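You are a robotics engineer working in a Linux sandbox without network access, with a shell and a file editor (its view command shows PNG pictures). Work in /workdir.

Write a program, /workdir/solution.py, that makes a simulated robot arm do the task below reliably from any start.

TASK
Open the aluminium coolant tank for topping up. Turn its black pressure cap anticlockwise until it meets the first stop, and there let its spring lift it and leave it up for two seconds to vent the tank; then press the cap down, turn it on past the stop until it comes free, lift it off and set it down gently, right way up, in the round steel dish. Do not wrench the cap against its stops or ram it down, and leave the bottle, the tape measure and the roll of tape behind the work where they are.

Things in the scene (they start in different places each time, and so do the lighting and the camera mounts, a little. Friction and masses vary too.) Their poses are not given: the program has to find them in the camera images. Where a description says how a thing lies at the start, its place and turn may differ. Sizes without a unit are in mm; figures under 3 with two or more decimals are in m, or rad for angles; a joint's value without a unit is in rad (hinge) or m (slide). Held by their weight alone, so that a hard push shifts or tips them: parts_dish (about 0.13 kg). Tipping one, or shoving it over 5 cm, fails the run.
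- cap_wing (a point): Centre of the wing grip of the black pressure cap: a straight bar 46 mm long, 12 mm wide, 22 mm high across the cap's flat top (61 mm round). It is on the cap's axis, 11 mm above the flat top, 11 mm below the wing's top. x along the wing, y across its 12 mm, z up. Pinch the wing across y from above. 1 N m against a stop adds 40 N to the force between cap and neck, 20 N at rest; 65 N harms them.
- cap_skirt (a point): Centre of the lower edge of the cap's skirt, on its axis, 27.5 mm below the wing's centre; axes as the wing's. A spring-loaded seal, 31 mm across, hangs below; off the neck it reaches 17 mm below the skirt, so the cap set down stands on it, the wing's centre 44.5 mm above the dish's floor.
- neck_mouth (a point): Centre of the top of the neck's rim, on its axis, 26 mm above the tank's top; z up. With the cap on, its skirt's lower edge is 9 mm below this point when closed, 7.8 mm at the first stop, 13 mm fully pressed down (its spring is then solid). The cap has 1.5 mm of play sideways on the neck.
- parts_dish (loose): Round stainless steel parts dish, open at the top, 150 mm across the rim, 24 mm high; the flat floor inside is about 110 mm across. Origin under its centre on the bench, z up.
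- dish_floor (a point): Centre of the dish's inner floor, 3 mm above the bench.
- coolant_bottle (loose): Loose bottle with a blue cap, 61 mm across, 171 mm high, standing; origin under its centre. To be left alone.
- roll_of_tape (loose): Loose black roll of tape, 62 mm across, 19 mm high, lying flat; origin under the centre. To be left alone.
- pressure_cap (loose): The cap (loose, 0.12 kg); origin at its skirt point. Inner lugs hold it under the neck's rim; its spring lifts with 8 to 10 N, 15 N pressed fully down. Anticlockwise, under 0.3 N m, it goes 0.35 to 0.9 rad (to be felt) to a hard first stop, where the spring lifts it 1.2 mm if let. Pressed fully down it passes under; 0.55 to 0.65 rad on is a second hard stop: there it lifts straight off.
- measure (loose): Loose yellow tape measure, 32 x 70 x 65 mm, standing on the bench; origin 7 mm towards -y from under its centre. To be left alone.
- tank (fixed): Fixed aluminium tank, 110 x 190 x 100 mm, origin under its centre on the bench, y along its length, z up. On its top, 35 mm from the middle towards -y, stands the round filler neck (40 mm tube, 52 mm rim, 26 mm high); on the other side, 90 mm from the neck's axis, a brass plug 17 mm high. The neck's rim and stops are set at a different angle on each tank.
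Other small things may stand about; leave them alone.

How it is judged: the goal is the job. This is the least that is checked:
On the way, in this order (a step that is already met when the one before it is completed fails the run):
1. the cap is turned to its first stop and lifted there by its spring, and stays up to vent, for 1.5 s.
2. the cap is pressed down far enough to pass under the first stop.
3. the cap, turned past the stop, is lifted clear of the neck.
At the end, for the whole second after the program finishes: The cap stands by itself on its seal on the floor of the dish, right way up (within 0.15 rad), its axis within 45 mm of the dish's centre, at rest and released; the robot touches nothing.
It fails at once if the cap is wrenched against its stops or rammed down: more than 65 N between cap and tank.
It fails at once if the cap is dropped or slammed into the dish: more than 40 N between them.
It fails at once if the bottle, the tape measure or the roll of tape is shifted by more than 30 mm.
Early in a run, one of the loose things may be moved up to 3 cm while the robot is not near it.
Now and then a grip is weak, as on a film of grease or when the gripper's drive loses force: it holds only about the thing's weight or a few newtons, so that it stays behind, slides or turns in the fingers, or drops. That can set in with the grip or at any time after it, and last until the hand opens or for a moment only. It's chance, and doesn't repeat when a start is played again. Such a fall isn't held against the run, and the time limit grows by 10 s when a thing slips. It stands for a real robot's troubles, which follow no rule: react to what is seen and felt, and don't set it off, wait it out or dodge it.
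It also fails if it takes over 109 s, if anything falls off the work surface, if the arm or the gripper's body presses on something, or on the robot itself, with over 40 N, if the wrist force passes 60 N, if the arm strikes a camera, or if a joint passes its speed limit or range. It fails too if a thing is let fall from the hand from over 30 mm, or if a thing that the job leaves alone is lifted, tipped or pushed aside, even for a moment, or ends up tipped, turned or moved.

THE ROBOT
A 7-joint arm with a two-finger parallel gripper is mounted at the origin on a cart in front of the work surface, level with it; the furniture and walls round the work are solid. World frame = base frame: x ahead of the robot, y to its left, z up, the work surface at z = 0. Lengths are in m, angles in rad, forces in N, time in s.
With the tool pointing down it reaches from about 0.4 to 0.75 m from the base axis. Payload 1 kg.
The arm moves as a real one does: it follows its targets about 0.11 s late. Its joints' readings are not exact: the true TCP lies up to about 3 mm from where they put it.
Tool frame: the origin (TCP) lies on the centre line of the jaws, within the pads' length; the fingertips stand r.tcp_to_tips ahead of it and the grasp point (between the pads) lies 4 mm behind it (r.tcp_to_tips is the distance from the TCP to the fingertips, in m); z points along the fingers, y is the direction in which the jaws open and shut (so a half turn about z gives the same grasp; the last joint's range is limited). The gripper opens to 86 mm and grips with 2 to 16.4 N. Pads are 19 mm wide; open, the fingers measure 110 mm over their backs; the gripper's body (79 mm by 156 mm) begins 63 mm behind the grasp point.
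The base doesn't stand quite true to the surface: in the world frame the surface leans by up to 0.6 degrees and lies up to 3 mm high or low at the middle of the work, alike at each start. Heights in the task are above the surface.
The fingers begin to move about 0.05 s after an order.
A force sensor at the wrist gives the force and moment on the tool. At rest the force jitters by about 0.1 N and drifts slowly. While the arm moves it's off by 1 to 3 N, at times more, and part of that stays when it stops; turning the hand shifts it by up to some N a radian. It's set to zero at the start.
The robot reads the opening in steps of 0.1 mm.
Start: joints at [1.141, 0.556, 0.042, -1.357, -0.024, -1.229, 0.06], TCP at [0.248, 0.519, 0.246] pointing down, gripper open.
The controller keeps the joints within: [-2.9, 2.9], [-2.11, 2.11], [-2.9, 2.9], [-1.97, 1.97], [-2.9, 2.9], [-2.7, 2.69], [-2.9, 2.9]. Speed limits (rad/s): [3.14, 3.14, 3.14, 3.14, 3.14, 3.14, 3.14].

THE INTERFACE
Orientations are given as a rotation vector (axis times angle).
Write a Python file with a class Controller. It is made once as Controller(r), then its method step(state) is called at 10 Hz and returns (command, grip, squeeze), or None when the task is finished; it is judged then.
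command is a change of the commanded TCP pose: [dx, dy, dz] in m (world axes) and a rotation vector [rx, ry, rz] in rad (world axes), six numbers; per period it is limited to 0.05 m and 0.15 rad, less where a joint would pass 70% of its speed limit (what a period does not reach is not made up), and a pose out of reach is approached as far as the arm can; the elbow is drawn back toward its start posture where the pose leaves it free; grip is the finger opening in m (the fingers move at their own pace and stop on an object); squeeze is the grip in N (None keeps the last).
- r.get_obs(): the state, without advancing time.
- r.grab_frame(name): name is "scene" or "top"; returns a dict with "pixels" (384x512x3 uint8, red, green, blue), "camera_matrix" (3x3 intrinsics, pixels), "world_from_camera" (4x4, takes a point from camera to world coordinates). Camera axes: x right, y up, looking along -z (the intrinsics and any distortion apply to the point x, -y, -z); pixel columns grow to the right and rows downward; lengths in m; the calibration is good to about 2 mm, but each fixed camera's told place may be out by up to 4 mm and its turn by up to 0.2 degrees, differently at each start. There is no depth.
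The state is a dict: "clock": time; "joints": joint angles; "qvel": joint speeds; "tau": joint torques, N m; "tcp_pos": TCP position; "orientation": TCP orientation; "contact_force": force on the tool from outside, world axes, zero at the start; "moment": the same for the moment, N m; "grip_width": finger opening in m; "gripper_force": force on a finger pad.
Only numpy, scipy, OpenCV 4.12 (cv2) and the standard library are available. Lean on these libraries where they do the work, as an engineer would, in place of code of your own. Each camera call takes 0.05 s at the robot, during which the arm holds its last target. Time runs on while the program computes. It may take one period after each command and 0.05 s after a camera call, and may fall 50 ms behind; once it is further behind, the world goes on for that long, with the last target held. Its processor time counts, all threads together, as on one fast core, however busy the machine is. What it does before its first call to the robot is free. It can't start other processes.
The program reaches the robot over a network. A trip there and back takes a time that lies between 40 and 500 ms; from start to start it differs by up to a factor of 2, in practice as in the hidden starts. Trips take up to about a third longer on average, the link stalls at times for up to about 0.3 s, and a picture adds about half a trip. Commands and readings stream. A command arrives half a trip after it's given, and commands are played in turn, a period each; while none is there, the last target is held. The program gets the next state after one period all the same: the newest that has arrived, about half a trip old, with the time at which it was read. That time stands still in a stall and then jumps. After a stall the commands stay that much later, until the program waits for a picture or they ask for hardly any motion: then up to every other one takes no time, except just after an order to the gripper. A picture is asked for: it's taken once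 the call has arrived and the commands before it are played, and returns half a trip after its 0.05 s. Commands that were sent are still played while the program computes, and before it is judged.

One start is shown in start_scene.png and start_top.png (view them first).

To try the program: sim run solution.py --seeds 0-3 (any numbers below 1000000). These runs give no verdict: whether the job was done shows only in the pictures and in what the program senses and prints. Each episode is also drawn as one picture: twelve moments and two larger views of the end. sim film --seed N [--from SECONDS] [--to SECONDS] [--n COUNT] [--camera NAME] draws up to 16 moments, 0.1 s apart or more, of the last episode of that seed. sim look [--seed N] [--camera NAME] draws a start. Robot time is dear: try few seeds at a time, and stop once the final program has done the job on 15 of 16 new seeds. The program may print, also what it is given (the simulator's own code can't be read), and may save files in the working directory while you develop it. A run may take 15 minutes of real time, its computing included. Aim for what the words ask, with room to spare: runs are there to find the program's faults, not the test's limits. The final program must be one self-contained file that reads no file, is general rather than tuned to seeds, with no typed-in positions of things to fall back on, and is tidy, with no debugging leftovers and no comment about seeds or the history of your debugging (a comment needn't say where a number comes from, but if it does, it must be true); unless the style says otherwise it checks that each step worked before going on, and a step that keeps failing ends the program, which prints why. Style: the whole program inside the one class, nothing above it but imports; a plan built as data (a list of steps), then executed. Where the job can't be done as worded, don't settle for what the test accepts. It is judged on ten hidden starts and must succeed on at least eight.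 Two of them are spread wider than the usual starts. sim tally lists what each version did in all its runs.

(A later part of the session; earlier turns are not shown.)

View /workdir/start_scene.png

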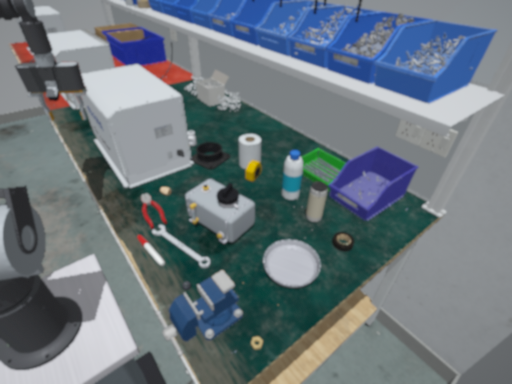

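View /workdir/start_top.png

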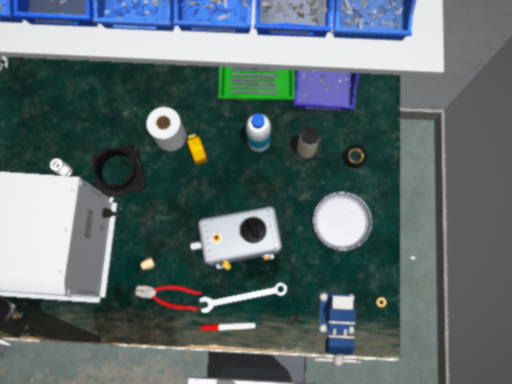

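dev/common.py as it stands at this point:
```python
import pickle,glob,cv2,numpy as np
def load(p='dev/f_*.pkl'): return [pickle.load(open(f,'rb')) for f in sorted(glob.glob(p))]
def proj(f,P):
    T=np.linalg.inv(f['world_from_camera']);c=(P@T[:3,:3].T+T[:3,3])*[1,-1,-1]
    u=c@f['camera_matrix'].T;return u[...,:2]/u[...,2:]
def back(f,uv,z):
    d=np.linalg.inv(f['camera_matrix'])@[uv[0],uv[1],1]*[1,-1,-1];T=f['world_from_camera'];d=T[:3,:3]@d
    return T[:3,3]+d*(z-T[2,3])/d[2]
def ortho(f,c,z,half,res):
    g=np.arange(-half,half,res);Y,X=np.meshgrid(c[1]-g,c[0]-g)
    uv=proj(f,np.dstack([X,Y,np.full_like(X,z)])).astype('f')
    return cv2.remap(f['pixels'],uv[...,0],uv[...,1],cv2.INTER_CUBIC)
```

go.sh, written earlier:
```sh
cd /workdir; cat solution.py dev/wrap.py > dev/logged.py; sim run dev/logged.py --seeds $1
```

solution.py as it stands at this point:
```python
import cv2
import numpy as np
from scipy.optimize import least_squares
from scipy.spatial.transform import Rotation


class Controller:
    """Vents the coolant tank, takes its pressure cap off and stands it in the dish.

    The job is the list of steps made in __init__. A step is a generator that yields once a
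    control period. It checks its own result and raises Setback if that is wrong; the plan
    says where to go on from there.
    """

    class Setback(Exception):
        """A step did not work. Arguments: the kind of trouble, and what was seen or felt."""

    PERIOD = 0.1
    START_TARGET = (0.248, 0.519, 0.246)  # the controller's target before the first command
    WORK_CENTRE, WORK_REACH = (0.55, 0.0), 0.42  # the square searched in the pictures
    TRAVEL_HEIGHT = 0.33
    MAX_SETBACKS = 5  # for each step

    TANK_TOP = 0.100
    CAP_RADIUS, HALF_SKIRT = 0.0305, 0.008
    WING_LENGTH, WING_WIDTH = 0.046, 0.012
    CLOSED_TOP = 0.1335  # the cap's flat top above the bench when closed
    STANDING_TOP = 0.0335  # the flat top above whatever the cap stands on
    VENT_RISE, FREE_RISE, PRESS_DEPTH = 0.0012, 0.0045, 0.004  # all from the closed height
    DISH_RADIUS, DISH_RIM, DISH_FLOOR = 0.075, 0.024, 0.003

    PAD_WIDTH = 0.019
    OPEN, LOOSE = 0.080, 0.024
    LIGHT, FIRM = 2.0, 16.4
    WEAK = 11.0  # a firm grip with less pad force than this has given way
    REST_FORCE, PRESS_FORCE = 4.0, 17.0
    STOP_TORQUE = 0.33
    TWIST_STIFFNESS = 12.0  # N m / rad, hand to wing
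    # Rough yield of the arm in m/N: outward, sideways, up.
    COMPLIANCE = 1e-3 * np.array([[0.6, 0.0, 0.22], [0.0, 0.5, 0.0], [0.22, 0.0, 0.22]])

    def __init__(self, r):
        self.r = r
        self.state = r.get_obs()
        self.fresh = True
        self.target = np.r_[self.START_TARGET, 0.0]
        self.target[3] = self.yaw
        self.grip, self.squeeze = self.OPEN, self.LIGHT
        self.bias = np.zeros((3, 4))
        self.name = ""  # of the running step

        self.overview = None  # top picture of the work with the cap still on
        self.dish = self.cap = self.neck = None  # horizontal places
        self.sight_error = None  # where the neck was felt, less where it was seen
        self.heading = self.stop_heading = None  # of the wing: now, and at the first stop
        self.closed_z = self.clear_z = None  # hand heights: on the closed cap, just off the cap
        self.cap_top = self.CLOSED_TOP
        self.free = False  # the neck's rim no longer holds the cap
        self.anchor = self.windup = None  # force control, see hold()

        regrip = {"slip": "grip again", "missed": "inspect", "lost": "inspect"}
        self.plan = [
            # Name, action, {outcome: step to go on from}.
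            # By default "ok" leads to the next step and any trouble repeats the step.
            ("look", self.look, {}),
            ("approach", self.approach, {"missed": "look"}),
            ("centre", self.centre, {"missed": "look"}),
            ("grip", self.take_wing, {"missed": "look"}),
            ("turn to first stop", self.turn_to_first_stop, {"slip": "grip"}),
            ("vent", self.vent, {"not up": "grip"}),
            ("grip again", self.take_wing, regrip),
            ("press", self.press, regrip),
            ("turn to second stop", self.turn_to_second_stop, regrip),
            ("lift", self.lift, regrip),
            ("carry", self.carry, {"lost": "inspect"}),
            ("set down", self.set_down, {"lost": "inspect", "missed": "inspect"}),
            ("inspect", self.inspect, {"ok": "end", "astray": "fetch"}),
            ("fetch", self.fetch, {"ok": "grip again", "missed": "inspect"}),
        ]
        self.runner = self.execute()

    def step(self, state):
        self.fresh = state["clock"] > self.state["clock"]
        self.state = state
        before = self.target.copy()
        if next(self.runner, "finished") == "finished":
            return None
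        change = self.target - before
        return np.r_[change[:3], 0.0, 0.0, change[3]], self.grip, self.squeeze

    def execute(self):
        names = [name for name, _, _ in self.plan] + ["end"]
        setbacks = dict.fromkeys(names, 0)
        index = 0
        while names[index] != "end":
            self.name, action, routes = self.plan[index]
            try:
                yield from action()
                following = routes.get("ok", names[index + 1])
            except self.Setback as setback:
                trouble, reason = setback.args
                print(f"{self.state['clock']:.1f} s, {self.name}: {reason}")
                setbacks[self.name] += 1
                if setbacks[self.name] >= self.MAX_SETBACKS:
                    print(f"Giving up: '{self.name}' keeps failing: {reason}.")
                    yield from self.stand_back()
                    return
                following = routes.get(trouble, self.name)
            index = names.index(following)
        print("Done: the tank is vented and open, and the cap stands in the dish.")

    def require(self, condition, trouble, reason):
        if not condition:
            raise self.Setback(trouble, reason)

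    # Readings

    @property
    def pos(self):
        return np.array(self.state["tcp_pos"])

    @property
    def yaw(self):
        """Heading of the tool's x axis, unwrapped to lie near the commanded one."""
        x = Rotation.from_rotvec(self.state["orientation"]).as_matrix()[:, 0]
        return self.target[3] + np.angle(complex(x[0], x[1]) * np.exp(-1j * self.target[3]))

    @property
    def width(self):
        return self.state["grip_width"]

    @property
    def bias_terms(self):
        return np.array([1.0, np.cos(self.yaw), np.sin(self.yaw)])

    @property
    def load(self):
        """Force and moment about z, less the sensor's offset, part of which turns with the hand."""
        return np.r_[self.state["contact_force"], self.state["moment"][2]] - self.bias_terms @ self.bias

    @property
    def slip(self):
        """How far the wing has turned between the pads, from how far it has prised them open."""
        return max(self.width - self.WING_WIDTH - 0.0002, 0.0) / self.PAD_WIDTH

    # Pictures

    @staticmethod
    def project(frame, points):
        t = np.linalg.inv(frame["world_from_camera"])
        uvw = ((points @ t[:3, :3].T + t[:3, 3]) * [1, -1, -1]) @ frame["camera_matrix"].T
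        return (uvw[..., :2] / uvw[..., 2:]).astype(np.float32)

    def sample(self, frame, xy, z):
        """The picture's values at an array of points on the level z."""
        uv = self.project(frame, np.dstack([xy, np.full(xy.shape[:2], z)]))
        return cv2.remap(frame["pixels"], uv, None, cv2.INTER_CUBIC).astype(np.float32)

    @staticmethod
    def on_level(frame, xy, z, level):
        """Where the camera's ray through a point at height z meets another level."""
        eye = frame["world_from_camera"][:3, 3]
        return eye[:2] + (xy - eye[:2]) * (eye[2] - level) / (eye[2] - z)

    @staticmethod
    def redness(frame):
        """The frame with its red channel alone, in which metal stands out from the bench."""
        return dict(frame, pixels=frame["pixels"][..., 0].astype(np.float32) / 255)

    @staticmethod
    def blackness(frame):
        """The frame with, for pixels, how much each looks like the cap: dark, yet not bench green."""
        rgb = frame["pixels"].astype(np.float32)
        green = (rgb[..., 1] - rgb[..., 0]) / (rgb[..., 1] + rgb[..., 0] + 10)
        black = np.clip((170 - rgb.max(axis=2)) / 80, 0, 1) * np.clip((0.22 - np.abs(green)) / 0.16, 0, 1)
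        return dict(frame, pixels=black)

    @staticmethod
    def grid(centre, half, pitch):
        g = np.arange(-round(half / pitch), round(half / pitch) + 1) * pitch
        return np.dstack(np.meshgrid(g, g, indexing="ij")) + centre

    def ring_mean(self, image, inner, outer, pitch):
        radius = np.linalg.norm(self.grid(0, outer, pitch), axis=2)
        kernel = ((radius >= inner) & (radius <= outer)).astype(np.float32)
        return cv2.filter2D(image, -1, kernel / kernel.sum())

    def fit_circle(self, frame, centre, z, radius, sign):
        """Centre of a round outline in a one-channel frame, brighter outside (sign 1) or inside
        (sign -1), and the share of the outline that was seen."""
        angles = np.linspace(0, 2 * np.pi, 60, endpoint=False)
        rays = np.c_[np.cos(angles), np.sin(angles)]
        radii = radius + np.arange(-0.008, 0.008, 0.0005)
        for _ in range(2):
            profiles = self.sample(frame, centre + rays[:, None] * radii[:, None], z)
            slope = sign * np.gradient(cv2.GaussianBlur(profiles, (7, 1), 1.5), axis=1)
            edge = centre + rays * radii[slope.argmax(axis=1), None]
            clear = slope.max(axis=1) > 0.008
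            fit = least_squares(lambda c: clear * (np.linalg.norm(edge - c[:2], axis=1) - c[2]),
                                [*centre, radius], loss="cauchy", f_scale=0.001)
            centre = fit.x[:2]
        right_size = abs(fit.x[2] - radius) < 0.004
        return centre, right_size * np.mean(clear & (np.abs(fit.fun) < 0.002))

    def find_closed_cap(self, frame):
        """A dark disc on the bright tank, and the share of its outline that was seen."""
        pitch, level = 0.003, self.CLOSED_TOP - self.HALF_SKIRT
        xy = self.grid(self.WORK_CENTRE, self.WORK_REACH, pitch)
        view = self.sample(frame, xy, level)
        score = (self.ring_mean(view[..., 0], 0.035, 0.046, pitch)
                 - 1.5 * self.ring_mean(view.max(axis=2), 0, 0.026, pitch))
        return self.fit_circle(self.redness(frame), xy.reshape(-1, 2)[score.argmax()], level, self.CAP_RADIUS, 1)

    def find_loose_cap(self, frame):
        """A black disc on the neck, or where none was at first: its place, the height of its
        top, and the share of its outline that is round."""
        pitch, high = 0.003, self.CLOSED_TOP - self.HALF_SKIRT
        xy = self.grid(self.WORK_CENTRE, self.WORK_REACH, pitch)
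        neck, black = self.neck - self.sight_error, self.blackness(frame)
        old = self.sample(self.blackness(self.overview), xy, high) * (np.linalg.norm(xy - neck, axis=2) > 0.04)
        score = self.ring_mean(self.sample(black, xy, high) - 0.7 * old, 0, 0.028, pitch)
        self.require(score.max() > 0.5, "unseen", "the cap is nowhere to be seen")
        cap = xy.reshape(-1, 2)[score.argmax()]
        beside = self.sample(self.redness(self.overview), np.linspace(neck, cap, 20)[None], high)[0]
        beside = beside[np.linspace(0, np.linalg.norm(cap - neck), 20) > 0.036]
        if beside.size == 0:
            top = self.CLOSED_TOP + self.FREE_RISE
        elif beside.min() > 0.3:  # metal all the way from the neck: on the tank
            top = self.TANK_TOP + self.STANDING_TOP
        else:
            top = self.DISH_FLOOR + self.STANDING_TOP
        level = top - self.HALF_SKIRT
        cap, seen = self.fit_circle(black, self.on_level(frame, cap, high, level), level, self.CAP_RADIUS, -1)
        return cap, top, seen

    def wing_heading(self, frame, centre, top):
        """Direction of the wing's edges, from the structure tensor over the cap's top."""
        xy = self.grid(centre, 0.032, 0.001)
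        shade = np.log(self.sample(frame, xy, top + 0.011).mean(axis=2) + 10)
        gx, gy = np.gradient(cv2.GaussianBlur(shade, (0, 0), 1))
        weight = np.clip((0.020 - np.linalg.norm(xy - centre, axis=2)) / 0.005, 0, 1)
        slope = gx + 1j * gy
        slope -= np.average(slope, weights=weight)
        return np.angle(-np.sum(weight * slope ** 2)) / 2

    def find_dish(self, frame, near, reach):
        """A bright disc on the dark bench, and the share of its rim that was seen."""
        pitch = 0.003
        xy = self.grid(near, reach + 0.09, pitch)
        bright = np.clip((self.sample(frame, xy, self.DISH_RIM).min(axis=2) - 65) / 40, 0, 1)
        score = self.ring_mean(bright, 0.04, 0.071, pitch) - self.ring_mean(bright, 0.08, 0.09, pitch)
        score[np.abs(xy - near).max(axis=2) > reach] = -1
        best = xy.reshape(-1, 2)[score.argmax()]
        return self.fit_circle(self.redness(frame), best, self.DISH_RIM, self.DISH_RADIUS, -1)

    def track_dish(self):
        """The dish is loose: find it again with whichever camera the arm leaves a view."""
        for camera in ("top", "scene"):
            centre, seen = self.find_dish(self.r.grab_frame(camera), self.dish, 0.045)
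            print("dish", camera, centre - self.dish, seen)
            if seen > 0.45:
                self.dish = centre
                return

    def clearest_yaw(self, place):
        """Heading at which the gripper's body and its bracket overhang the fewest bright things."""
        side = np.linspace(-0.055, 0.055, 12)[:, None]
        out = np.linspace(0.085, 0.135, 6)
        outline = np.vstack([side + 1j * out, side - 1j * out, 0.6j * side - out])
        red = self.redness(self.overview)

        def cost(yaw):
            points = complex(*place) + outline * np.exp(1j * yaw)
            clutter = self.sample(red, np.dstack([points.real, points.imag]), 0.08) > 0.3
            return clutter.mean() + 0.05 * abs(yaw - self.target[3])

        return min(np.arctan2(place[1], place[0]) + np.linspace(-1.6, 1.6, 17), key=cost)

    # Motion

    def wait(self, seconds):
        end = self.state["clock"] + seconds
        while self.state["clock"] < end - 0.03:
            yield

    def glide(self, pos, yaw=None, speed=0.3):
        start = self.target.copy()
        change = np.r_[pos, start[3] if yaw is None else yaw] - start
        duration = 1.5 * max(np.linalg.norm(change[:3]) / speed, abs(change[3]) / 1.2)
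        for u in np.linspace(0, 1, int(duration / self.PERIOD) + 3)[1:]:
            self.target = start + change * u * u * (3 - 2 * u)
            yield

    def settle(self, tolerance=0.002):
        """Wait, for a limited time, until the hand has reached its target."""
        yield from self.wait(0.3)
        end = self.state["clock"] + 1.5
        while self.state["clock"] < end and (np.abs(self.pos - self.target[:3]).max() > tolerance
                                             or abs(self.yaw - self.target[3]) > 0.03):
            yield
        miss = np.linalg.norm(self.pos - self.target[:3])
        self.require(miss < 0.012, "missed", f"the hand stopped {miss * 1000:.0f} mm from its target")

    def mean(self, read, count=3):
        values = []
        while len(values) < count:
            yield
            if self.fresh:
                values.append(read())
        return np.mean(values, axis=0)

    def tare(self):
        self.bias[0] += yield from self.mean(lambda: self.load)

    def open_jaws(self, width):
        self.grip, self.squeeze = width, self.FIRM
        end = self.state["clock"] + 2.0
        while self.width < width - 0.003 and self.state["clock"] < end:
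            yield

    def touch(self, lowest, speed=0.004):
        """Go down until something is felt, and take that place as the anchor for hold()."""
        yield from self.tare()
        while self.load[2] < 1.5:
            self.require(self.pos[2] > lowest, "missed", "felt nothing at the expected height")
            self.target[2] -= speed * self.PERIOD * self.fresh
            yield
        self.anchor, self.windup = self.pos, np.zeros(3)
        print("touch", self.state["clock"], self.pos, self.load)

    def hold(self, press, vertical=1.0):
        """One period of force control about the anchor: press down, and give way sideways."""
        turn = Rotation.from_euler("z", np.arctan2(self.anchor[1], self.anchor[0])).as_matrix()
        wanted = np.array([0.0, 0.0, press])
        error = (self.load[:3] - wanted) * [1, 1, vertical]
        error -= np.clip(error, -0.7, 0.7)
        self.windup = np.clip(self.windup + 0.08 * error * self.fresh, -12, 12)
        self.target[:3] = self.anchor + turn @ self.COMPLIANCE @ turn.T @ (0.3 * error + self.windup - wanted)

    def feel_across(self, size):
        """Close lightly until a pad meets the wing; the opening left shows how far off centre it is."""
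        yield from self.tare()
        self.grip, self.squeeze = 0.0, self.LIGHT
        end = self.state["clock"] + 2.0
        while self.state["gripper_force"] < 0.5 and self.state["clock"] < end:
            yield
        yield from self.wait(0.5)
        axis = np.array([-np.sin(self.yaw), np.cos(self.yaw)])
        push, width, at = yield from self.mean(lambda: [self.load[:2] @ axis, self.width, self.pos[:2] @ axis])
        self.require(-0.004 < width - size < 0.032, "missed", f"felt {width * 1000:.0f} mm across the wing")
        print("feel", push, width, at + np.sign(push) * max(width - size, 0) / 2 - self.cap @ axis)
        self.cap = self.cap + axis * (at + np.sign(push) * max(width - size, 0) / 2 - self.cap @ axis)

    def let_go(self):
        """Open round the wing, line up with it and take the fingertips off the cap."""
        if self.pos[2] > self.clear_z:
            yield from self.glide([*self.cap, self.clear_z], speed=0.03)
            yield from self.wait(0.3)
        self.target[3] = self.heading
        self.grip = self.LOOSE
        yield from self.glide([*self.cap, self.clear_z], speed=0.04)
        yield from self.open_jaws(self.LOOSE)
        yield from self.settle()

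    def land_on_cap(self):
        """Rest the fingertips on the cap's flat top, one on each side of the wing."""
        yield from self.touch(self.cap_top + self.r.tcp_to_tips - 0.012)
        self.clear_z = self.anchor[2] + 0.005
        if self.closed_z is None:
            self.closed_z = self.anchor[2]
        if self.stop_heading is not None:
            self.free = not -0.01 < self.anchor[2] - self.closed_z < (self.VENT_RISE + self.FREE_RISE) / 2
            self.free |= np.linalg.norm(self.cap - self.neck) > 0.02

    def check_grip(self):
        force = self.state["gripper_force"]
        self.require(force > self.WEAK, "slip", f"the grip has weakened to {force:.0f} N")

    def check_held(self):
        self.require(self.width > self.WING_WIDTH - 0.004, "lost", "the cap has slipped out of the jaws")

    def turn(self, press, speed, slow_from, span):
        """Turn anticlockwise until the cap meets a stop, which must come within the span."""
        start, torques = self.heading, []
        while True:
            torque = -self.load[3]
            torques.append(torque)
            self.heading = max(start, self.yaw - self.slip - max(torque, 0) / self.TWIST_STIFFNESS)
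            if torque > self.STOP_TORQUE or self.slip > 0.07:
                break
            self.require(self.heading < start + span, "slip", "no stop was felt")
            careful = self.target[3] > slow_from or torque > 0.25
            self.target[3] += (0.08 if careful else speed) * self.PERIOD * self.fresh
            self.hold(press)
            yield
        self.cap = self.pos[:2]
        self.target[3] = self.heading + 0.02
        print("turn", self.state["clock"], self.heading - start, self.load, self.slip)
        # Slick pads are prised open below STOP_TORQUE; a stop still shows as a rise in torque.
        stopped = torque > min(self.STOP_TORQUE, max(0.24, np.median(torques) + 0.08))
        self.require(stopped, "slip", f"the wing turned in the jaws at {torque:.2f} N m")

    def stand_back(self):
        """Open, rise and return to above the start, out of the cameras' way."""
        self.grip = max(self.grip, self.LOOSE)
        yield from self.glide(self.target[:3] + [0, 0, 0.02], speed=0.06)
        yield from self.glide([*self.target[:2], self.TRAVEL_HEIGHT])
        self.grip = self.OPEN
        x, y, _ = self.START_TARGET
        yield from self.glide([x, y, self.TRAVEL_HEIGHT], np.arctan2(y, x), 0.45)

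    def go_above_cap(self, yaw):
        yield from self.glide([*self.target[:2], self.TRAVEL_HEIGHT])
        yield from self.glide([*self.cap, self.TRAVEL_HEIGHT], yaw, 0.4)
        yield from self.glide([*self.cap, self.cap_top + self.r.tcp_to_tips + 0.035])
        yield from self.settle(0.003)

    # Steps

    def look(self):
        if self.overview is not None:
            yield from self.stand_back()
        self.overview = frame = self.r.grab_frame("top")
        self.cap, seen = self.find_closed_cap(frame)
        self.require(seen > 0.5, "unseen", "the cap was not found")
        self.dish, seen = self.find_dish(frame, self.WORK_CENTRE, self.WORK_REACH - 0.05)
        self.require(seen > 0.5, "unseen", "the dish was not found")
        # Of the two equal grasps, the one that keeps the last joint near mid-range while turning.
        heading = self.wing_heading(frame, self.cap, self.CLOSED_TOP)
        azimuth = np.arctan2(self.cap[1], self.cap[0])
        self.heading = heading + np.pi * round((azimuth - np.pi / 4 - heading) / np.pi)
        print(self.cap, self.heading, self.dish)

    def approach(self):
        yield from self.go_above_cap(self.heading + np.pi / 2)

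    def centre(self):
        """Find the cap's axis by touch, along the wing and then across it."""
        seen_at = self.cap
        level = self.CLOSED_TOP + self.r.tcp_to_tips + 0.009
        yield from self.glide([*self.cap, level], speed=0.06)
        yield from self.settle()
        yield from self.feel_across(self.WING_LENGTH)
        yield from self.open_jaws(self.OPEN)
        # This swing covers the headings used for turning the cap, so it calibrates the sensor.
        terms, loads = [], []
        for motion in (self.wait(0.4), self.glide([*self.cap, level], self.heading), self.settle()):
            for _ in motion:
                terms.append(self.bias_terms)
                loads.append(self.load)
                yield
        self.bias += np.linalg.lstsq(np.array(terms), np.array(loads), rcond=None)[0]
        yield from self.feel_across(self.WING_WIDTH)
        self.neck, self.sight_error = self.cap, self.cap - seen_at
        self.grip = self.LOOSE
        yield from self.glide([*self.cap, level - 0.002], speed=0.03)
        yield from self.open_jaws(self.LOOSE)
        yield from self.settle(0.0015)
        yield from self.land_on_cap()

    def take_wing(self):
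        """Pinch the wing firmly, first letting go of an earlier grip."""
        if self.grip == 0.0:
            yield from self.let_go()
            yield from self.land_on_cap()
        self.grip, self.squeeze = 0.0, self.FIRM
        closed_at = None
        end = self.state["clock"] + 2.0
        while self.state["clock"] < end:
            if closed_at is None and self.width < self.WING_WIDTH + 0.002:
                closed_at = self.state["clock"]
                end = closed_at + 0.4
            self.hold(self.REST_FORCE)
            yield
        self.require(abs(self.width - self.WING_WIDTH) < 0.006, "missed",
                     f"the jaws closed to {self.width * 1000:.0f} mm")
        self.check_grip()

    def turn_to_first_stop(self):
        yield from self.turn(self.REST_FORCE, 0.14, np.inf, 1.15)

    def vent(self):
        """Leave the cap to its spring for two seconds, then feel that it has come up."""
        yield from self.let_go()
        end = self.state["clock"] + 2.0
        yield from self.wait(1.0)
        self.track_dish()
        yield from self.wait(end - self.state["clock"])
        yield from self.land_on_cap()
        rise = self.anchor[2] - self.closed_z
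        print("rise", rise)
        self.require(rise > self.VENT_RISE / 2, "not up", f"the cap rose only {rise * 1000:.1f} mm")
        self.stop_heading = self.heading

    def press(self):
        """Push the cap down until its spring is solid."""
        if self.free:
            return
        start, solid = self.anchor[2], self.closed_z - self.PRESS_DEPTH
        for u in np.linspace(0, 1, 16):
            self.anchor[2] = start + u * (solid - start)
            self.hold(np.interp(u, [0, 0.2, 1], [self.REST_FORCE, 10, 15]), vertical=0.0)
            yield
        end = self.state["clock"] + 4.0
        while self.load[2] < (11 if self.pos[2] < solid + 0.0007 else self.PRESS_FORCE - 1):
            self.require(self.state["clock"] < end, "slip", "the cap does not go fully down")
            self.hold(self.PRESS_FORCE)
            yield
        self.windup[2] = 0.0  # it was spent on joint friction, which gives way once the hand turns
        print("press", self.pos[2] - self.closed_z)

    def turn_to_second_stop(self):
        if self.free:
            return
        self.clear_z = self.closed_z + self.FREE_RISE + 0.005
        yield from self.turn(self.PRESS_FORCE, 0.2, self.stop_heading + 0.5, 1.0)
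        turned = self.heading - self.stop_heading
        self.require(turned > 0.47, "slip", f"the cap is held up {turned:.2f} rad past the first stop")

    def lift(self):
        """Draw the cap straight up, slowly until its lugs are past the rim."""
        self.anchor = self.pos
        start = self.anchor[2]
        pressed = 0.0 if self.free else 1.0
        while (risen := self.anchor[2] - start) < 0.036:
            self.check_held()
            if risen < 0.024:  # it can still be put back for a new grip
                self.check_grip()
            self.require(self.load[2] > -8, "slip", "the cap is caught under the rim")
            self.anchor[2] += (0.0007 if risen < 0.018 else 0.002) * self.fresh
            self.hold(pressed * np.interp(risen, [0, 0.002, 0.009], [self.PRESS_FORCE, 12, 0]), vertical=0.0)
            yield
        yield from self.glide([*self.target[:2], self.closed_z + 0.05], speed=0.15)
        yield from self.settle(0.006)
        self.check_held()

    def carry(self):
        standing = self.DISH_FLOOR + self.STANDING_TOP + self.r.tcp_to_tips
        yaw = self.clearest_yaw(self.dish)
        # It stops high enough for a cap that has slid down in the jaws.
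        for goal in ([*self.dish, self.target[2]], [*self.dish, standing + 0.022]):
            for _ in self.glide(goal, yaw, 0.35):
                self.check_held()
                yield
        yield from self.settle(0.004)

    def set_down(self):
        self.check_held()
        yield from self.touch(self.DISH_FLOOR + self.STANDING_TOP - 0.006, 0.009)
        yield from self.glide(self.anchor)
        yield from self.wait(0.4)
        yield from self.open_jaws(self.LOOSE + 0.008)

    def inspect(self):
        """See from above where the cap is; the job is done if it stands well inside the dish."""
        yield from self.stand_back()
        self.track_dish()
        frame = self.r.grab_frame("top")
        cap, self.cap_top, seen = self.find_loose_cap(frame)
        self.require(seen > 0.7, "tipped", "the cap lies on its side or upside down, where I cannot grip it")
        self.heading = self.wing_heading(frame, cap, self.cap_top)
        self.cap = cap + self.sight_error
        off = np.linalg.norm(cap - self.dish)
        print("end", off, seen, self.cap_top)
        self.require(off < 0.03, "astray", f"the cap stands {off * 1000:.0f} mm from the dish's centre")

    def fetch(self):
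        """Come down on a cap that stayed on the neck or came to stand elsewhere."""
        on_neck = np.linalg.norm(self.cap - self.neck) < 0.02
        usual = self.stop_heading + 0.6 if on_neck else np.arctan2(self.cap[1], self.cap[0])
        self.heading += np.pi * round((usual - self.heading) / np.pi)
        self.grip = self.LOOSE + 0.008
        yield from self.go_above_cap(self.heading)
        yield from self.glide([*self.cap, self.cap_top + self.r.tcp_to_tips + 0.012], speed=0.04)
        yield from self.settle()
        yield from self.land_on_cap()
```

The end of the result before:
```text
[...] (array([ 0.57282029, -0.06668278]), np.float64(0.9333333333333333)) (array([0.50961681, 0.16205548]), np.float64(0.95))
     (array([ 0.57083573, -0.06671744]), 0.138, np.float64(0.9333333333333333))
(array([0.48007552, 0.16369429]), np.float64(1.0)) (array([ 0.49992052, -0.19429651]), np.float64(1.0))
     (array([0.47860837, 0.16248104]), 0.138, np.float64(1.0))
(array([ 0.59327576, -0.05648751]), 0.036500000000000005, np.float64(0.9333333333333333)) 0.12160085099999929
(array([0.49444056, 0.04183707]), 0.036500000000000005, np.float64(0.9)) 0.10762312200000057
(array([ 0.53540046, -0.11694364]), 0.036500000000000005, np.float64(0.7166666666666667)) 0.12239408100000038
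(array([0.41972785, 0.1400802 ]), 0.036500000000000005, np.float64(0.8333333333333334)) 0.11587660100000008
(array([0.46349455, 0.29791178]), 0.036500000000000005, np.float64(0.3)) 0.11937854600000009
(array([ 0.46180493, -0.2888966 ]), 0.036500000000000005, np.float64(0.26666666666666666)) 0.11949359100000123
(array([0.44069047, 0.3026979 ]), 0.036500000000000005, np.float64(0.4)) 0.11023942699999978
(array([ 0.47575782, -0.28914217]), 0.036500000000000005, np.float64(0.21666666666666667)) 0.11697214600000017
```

```bash
cd /workdir; cat > dev/t2.py <<'E'
import sys,pickle,time;sys.path[:0]=['.','dev']
from solution import *
from common import load
D=load()
class R:
    tcp_to_tips=.008
    def get_obs(s): return D[0]['obs']
o=[]
for k,i in enumerate((233260007,235302741,389347383,233528108,121955231,75566939,74531168,74704380)):
    L,F=pickle.load(open(f'dev/log_{i}.pkl','rb'));T=[f[2] for f in F if f[0]=='top']
    c=Controller(R());c.overview=T[0];c.neck=c.find_closed_cap(T[0])[0];c.sight_error=np.zeros(2)
    p=c.find_loose_cap(T[-1])[0] if k<4 else [l['tcp_pos'][:2] for l in L if l['tag']=='set down'][-1]
    xy=c.grid(p,.06,.0005)[::-1,::-1];col=[]
    for f in(T[-1],F[-1][2]):
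        col+= [np.clip(c.sample(f,xy,.0285)*1.6,0,255),np.dstack([np.clip(c.sample(c.blackness(f),xy,.0285),0,1)*255]*3)]
    o.append(np.vstack(col))
cv2.imwrite('dev/z.png',np.hstack(o)[...,::-1].astype('uint8'))
E
python3 dev/t2.py
```

View /workdir/dev/z.png

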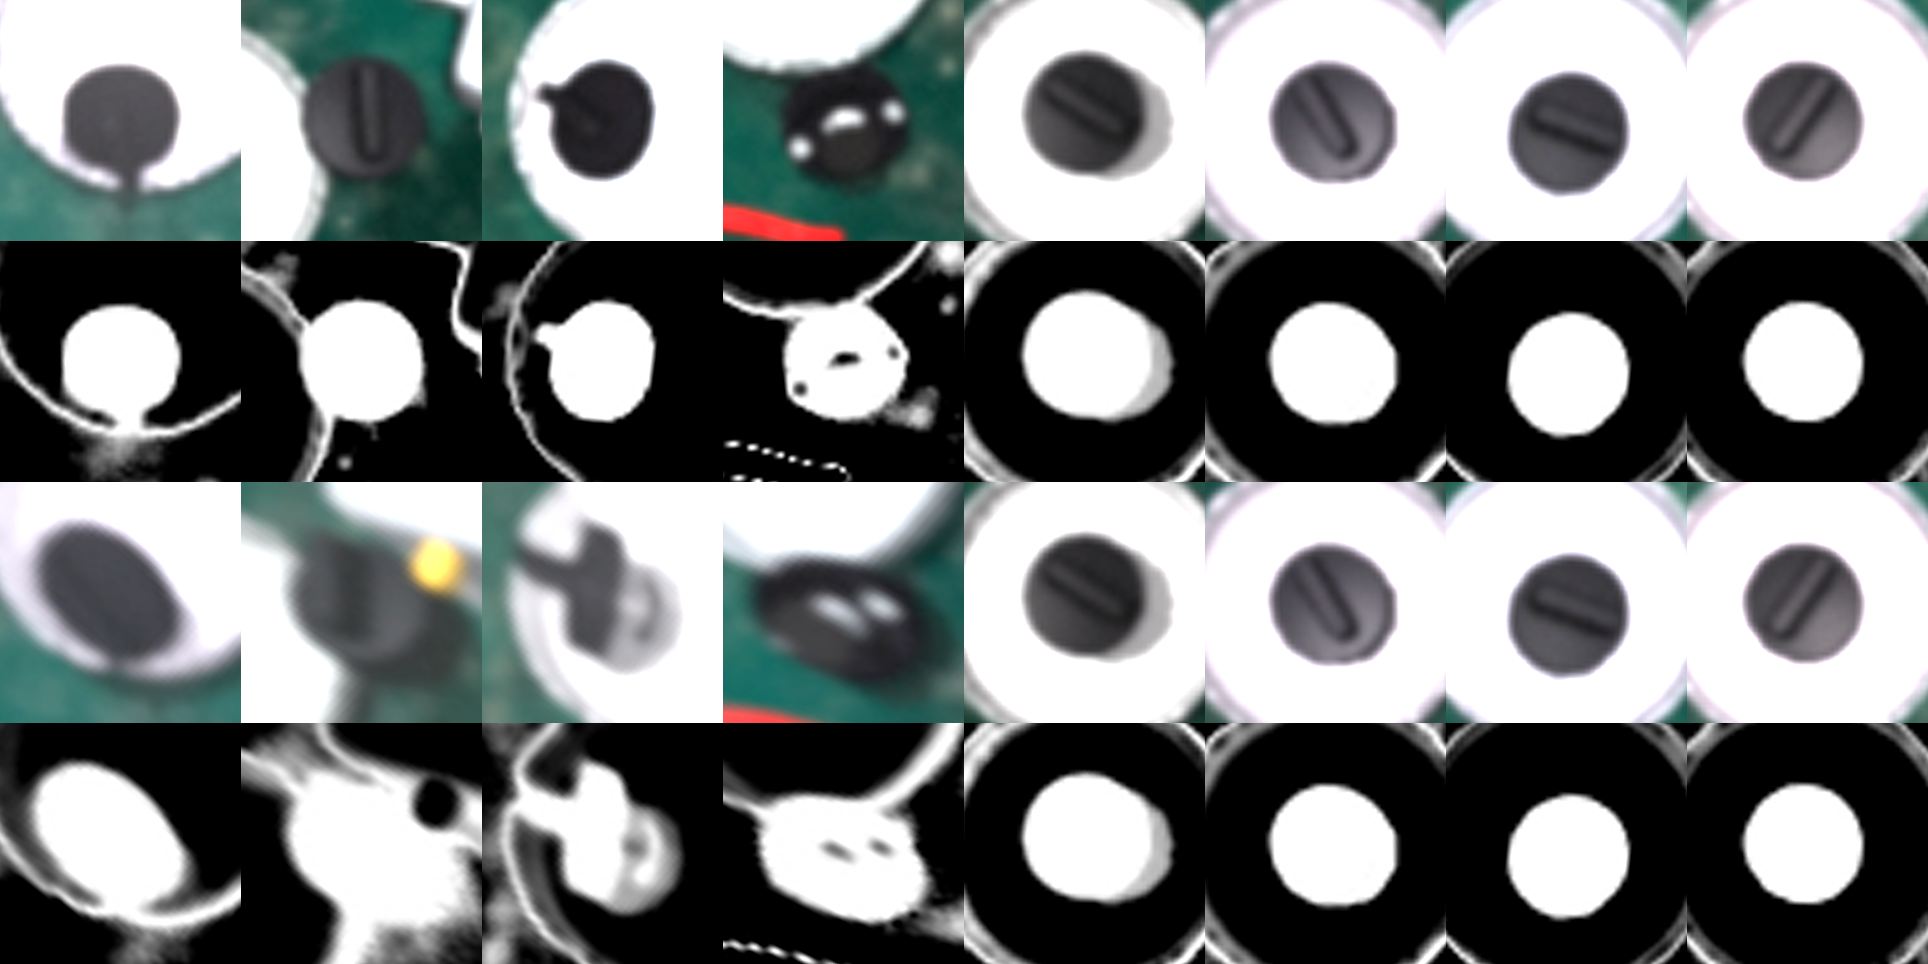

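```bash
cd /workdir; python3 - <<'E'
s=open('solution.py').read()
def rep(a,b):
    global s
    assert s.count(a)>=1,a
    s=s.replace(a,b)
rep("np.clip((170 - rgb.max(axis=2)) / 80, 0, 1)","np.clip((155 - rgb.max(axis=2)) / 75, 0, 1)")
rep('''        """Direction of the wing's edges, from the structure tensor over the cap's top."""''','''        """Direction of the wing's edges and how well they agree (0 to 1), by the structure tensor."""''')
rep("        return np.angle(-np.sum(weight * slope ** 2)) / 2","        tensor = np.sum(weight * slope ** 2)\n        return np.angle(-tensor) / 2, abs(tensor) / np.sum(weight * np.abs(slope) ** 2)")
rep("heading = self.wing_heading(frame, self.cap, self.CLOSED_TOP)","heading, _ = self.wing_heading(frame, self.cap, self.CLOSED_TOP)")
rep('''        self.require(seen > 0.7, "tipped", "the cap lies on its side or upside down, where I cannot grip it")
        self.heading = self.wing_heading(frame, cap, self.cap_top)
''','''        self.heading, straight = self.wing_heading(frame, cap, self.cap_top)
        print("upright", seen, straight)
        self.require(seen > 0.55 and straight > 0.7, "tipped", "the cap has fallen over and cannot be gripped")
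''')
rep("        right_size = abs(fit.x[2] - radius) < 0.004","        right_size = -0.0015 < fit.x[2] - radius < 0.005")
open('solution.py','w').write(s)
E
cat >> dev/t2.py <<'E'
for k,i in enumerate((233260007,235302741,389347383,233528108,121955231,75566939,74531168,74704380)):
    L,F=pickle.load(open(f'dev/log_{i}.pkl','rb'));T=[f[2] for f in F if f[0]=='top']
    c=Controller(R());c.overview=T[0];c.neck=c.find_closed_cap(T[0])[0];c.sight_error=np.zeros(2)
    if k>3: c.WORK_CENTRE=[l['tcp_pos'][:2] for l in L if l['tag']=='set down'][-1];c.WORK_REACH=.08
    p,top,seen=c.find_loose_cap(T[-1]);print(seen,top,c.wing_heading(T[-1],p,top))
E
python3 dev/t2.py; python3 dev/t.py | cut -c1-150 | head -24
```

```text
0.0 0.036500000000000005 (np.float64(0.22061483077103916), np.float64(0.28807609358228486))
0.9333333333333333 0.036500000000000005 (np.float64(0.11678971489545227), np.float64(0.9258069692445887))
0.0 0.036500000000000005 (np.float64(0.8809730124720344), np.float64(0.460658258958408))
0.8166666666666667 0.036500000000000005 (np.float64(-1.353858604782019), np.float64(0.39047751126898406))
0.9 0.036500000000000005 (np.float64(0.9732969044440556), np.float64(0.9233624073051702))
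0.9 0.036500000000000005 (np.float64(0.4969875600588911), np.float64(0.9068778210786558))
1.0 0.036500000000000005 (np.float64(1.1989896769868058), np.float64(0.955150801240384))
1.0 0.036500000000000005 (np.float64(-0.6364281881612723), np.float64(0.9683902038160057))
(array([ 0.56958231, -0.09435559]), np.float64(0.85)) (array([0.578977, 0.234637]), np.float64(1.0))
     (array([ 0.5679904 , -0.09327721]), 0.138, np.float64(0.7333333333333333))
(array([0.58021445, 0.15036721]), np.float64(0.7333333333333333)) (array([ 0.53057194, -0.10822742]), np.float64(1.0))
     (array([0.57851438, 0.14835497]), 0.138, np.float64(0.85))
(array([0.51692513, 0.12971996]), np.float64(0.9166666666666666)) (array([ 0.51895699, -0.10922182]), np.float64(0.9833333333333333))
     (array([0.51603211, 0.12724264]), 0.138, np.float64(0.95))
(array([ 0.56052446, -0.20148091]), np.float64(1.0)) (array([0.54612375, 0.23471585]), np.float64(1.0))
     (array([ 0.56006248, -0.20108158]), 0.138, np.float64(1.0))
(array([0.49966925, 0.12441058]), np.float64(0.9833333333333333)) (array([ 0.543651  , -0.20420961]), np.float64(0.9666666666666667))
     (array([0.49907181, 0.12384074]), 0.138, np.float64(1.0))
(array([ 0.4966981 , -0.18455158]), np.float64(0.9166666666666666)) (array([0.58511889, 0.10580991]), np.float64(0.9666666666666667))
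     (array([ 0.49613633, -0.18364696]), 0.138, np.float64(1.0))
(array([0.47404355, 0.13249411]), np.float64(1.0)) (array([ 0.61350087, -0.06381846]), np.float64(1.0))
     (array([0.47309438, 0.13201957]), 0.138, np.float64(1.0))
(array([ 0.52180697, -0.1401686 ]), np.float64(0.9666666666666667)) (array([0.48598869, 0.14327539]), np.float64(0.9666666666666667))
     (array([ 0.52129606, -0.13973556]), 0.138, np.float64(1.0))
(array([0.59671199, 0.09897956]), np.float64(1.0)) (array([ 0.52357477, -0.14948773]), np.float64(0.9833333333333333))
     (array([0.59598279, 0.09886513]), 0.138, np.float64(1.0))
(array([0.49007663, 0.01546456]), np.float64(1.0)) (array([ 0.61290567, -0.18879296]), np.float64(1.0))
     (array([0.48969309, 0.0155296 ]), 0.138, np.float64(1.0))
(array([ 0.57282029, -0.06668278]), np.float64(0.9333333333333333)) (array([0.50961681, 0.16205548]), np.float64(0.95))
     (array([ 0.57081654, -0.06653695]), 0.138, np.float64(0.9666666666666667))
(array([0.48007552, 0.16369429]), np.float64(1.0)) (array([ 0.49992052, -0.19429651]), np.float64(1.0))
     (array([0.47856332, 0.16251418]), 0.138, np.float64(1.0))
```

```bash
cd /workdir; python3 - <<'E'
s=open('solution.py').read()
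def rep(a,b):
    global s
    assert s.count(a)>=1,a
    s=s.replace(a,b)
i=s.index("        beside = self.sample(");j=s.index("        level = top - self.HALF_SKIRT")
s=s[:i]+'''        low = self.DISH_FLOOR + self.STANDING_TOP
        in_dish = np.linalg.norm(self.on_level(frame, cap, high, low) - self.dish) < 0.06
        path = np.linspace(neck, cap, 20)
        path = path[np.linalg.norm(path - neck, axis=1) > 0.036]
        if len(path) == 0:
            top = self.CLOSED_TOP + self.FREE_RISE
        elif not in_dish and self.sample(self.redness(self.overview), path[None], high).min() > 0.3:
            top = self.TANK_TOP + self.STANDING_TOP  # metal all the way from the neck
        else:
            top = low
'''+s[j:]
rep('("lift", self.lift, regrip)','("lift", self.lift, {"slip": "grip again", "lost": "inspect"})')
open('solution.py','w').write(s)
E
cat > dev/inj.py <<'E'

_B2 = Controller
class Controller(_B2):
    n=0;m=0
    def lift(s):
        s.n+=1
        if s.n>1:
            yield from super().lift(); return
        s.check_grip=lambda:None
        try:
            for i,_ in enumerate(super().lift()):
                s.grip=0.015 if 8<i<37 else 0.0
                yield
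        finally: del s.check_grip
    def carry(s):
        s.m+=1;d=s.dish
        if s.m==1: s.dish=d*(1-.12/np.linalg.norm(d))
        yield from super().carry()
        s.dish=d
E
cat solution.py dev/wrap.py dev/inj.py > dev/injected.py; sim run dev/injected.py --seeds 9;sim run dev/injected.py --seeds 6; sh dev/go.sh 10-13
```

```text
seed 9: ran (95.74 s, 0.05 s of it while the program computed)
  peaks (forces smoothed over 0.04 s; joint_speed as a share of its limit): {'wrist_N': 24.62, 'joint_speed': 0.44}
  printed:
    LOG 601076347
    [ 0.57282029 -0.06668278] 0.5720658447250345 [0.50961681 0.16205548]
    feel 4.191070725641829 0.05215133333333333 0.003947388130594365
    feel 1.0239651245132417 0.012055999999999999 -0.0003561435813399516
    touch 15.8167 [ 0.57023291 -0.06961332  0.14212592] [-0.17007483  0.43285952  2.19002453 -0.01045749]
    turn 21.3167 0.5620484164942746 [-2.23702945  1.04902571  7.00941064 -0.39186299] 0.0
    dish top [0.01874923 0.00769108] 1.0
    touch 25.9583 [ 0.57104431 -0.07077788  0.14324181] [-0.29791587  0.32676959  2.68233333  0.00370336]
    rise 0.0011158938048732026
    press -0.0035782809538882077
    turn 32.8667 0.5818182788977717 [ 0.23231082  1.10739186 18.77276869 -0.38359454] 0.0
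    37.0 s, lift: the cap has slipped out of the jaws
    dish top [5.29758416e-05 1.51933413e-05] 1.0
    upright 0.95 0.9609297048159116
    end 0.24138023099953557 0.95 0.138
    40.7 s, inspect: the cap stands 241 mm from the dish's centre
    touch 50.3917 [ 0.56930308 -0.07065851  0.14601351] [-0.42838471  0.15709802  2.41555417  0.00519099]
    touch 61.4917 [0.41464002 0.13264569 0.04098201] [-0.64227305 -0.00404016  2.73317832 -0.00402405]
    dish top [2.98658047e-05 1.71673791e-05] 1.0
    upright 0.9833333333333333 0.9361740530389647
    end 0.11473770767909168 0.9833333333333333 0.036500000000000005
    66.3 s, inspect: the cap stands 115 mm from the dish's centre
    touch 76.4333 [0.41676304 0.13166436 0.04090161] [ 0.11896579 -0.16658397  1.73516844 -0.00436673]
    touch 88.125 [0.52891618 0.16935988 0.04417976] [-8.03732257e-01  4.79843286e-02  2.99175972e+00 -5.63958277e-04]
    dish top [-4.73110974e-05 -2.87989472e-07] 0.9833333333333333
    upright 0.9 0.9677256357697496
    end 0.002732122892716371 0.9 0.036500000000000005
    Done: the tank is vented and open, and the cap stands in the dish.
seed 9 drawn, picture: /workdir/pics/film_24_9.png
1 run
seed 6: ran (96.08 s, 0.05 s of it while the program computed)
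  peaks (forces smoothed over 0.04 s; joint_speed as a share of its limit): {'wrist_N': 26.48, 'joint_speed': 0.41}
  printed:
    LOG 907807137
    [0.47404355 0.13249411] 0.15849300072366795 [ 0.61350087 -0.06381846]
    feel -2.886214190632541 0.046168999999999995 -0.0013024099872593897
    feel 2.4956003779138434 0.012193 0.0002840738072103291
    touch 15.75 [0.47587272 0.13255654 0.14131093] [-0.40970263  0.2201366   1.90412979 -0.01195212]
    turn 20.825 0.44314817359398667 [-2.25360151  1.18416251  7.6414936  -0.40052407] 0.0
    dish top [ 0.02327562 -0.00287169] 0.9666666666666667
    touch 25.4417 [0.47678736 0.1331569  0.14242688] [-0.06656578  0.14090247  1.85828184  0.00691602]
    rise 0.0011159488320316158
    press -0.0036400931223384003
    turn 32.8333 0.598277807578578 [-1.12388796  1.69397776 19.00504723 -0.40181564] 0.0
    36.9 s, lift: the cap has slipped out of the jaws
    dish top [7.67789050e-05 1.13845413e-04] 0.9666666666666667
    upright 1.0 0.9275932866347799
    end 0.25685344171051183 1.0 0.138
    39.9 s, inspect: the cap stands 257 mm from the dish's centre
    touch 49.45 [0.47537104 0.1314436  0.1451153 ] [-0.77794439 -0.08843813  2.79780691 -0.00937293]
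    touch 60.85 [ 0.51801359 -0.05454159  0.04172653] [-1.1250508   0.84900699  5.61748612 -0.00975137]
    dish top [-1.19763599e-04 -9.51951898e-05] 0.9666666666666667
    upright 1.0 0.9305272914771187
    end 0.1183100042960922 1.0 0.036500000000000005
    66.5 s, inspect: the cap stands 118 mm from the dish's centre
    touch 77.425 [ 0.52070058 -0.05572603  0.04174736] [-0.52869883 -0.0363812   2.91827746  0.0080365 ]
    touch 88.2417 [ 0.63725525 -0.067132    0.04520526] [-1.08794764  0.54364839  4.03448793 -0.00758232]
    dish top [9.10634538e-04 1.23958194e-05] 0.9833333333333333
    upright 1.0 0.9248898137755034
    end 0.0024261506788396552 1.0 0.036500000000000005
    Done: the tank is vented and open, and the cap stands in the dish.
seed 6 drawn, picture: /workdir/pics/film_25_6.png
1 run
seed 10: ran (53.1 s)
  peaks (forces smoothed over 0.04 s; joint_speed as a share of its limit): {'wrist_N': 27.93, 'joint_speed': 0.35}
  printed:
    LOG 510852454
    [0.49007663 0.01546456] -0.08868788843772371 [ 0.61290567 -0.18879296]
    feel -2.6721597708190696 0.04621466666666666 -0.0009384512854865301
    feel -4.152951850693759 0.012877999999999999 -0.001364271802649912
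    touch 15.7917 [0.49144301 0.01352148 0.14161492] [-0.3623632   0.05084138  1.78661257 -0.00881375]
    turn 23.8917 0.8370846411795564 [-0.74814093  1.16710598  6.21774655 -0.31368617] 0.07173684210526317
    dish top [ 0.0066701  -0.02005897] 1.0
    touch 28.4833 [0.49319551 0.01245896 0.1427719 ] [-0.61376664  0.28981178  3.23538572 -0.00934268]
    rise 0.0011569820124801566
    press -0.003496419070842638
    turn 35.4667 0.5632709338960464 [-2.5494097   1.20177077 21.24487289 -0.34306216] 0.0
    touch 44.8833 [ 0.61997947 -0.20925403  0.04557111] [-0.07284327  0.58808102  2.50628271  0.00577557]
    dish top [ 0.00077907 -0.00036688] 1.0
    upright 1.0 0.9195416730954048
    end 0.0023134237003638513 1.0 0.036500000000000005
    Done: the tank is vented and open, and the cap stands in the dish.
seed 11: ran (55.62 s)
  peaks (forces smoothed over 0.04 s; joint_speed as a share of its limit): {'wrist_N': 25.79, 'joint_speed': 0.31}
  printed:
    LOG 411410387
    [0.48007552 0.16369429] -0.23929277742813115 [ 0.49992052 -0.19429651]
    feel -3.8001828060165876 0.056215666666666664 -0.0063268458645249215
    feel 3.947662041297525 0.012969333333333333 0.0006989622014889618
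    touch 15.6917 [0.48703312 0.16249892 0.14109257] [-0.43181654  0.022383    2.04284497 -0.00901369]
    16.5 s, grip: the grip has weakened to 10 N
    touch 19.4917 [0.48689583 0.16242223 0.14104097] [-7.24578838e-01  2.79816810e-01  3.04122488e+00 -1.32762103e-03]
    turn 25.875 0.6971696295168544 [-1.25333829  1.99883809  9.55380069 -0.37393017] 0.0
    dish top [-0.00838403  0.02557344] 1.0
    touch 30.5833 [0.48974489 0.16477007 0.14229071] [-0.27358174  0.29479768  3.21172748 -0.00436279]
    rise 0.0011981372288500103
    press -0.003558923041166534
    turn 37.775 0.5921665898085156 [-1.61890344  1.49227607 19.31498635 -0.33688974] 0.0
    touch 47.6917 [ 0.49203575 -0.169188    0.04509795] [-4.97949863e-01  3.91994278e-01  1.80303581e+00  1.17872388e-03]
    dish top [-6.82744924e-05 -7.72200887e-06] 1.0
    upright 1.0 0.9066835289509
    end 0.010037621954041419 1.0 0.036500000000000005
    Done: the tank is vented and open, and the cap stands in the dish.
seed 12: ran (54.73 s, 0.06 s of it while the program computed)
  peaks (forces smoothed over 0.04 s; joint_speed as a share of its limit): {'wrist_N': 22.48, 'joint_speed': 0.35}
  printed:
    LOG 459850503
    [ 0.58599423 -0.2477151 ] -0.07785824294826814 [0.58657556 0.06398506]
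    feel -3.93512607715123 0.048498000000000006 -0.0019927882470121006
    feel -3.9090942720660387 0.01566366666666667 -0.0026295049304356777
    touch 16.8667 [ 0.58826239 -0.25105296  0.14262099] [-0.52410953  0.22450126  2.43002902 -0.01075883]
    turn 24.9667 0.8112279387130301 [ 0.54040078 -0.58562718  5.22396107 -0.31655143] 0.07173684210526317
    dish top [-0.01321829  0.00920389] 1.0
    touch 29.6833 [ 0.58962104 -0.25215826  0.14382322] [-0.10488378  0.33986744  1.87740235  0.00454037]
    rise 0.0012022290025778815
    press -0.0033265360938532773
    turn 37.3833 0.5771315553972856 [ 0.09373641  0.94682664 18.74237802 -0.34192444] 0.0
    touch 47.3833 [0.57385739 0.07277718 0.04461101] [-9.06874200e-01  6.71500253e-01  3.32632680e+00 -2.94216548e-03]
    dish top [ 0.00063236 -0.00013725] 1.0
    upright 1.0 0.9575705661412847
    end 0.0025932985795641683 1.0 0.036500000000000005
    Done: the tank is vented and open, and the cap stands in the dish.
seed 13: ran (54.14 s, 0.16 s of it while the program computed)
  peaks (forces smoothed over 0.04 s; joint_speed as a share of its limit): {'wrist_N': 26.63, 'joint_speed': 0.45}
  printed:
    LOG 45382046
    [ 0.51192833 -0.08260852] -0.0017905185367734096 [0.582048   0.17378198]
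    feel 1.418745052560315 0.046168999999999995 0.0004858392933764222
    feel -3.467097561382895 0.012466999999999999 -0.0014177907393817385
    touch 16.9083 [ 0.51201773 -0.08455778  0.1419514 ] [-0.24887133  0.20744697  2.43660605 -0.00813442]
    turn 25.0 0.8198336341363416 [-2.23091339  1.80140075  6.94371172 -0.41568638] 0.0
    dish top [-0.00619914 -0.02700059] 0.9666666666666667
    touch 29.8333 [ 0.51301716 -0.08540244  0.14311553] [-0.09471001  0.2290856   2.42954897  0.00881592]
    rise 0.00116412805949076
    press -0.0036884635765419838
    turn 37.1333 0.5908341769862369 [-0.93550759  1.26430338 18.7772088  -0.38005796] 0.0
    touch 46.925 [0.57640798 0.14635701 0.04439837] [-2.87271614e-01  1.94381309e-01  2.28465061e+00 -9.06512682e-04]
    dish top [0.00076011 0.00010653] 0.9666666666666667
    upright 1.0 0.8560063564397228
    end 0.0005200214294757623 1.0 0.036500000000000005
    Done: the tank is vented and open, and the cap stands in the dish.
seed 10 drawn, picture: /workdir/pics/film_29_10.png
seed 11 drawn, picture: /workdir/pics/film_29_11.png
seed 12 drawn, picture: /workdir/pics/film_29_12.png
seed 13 drawn, picture: /workdir/pics/film_29_13.png
4 run
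```

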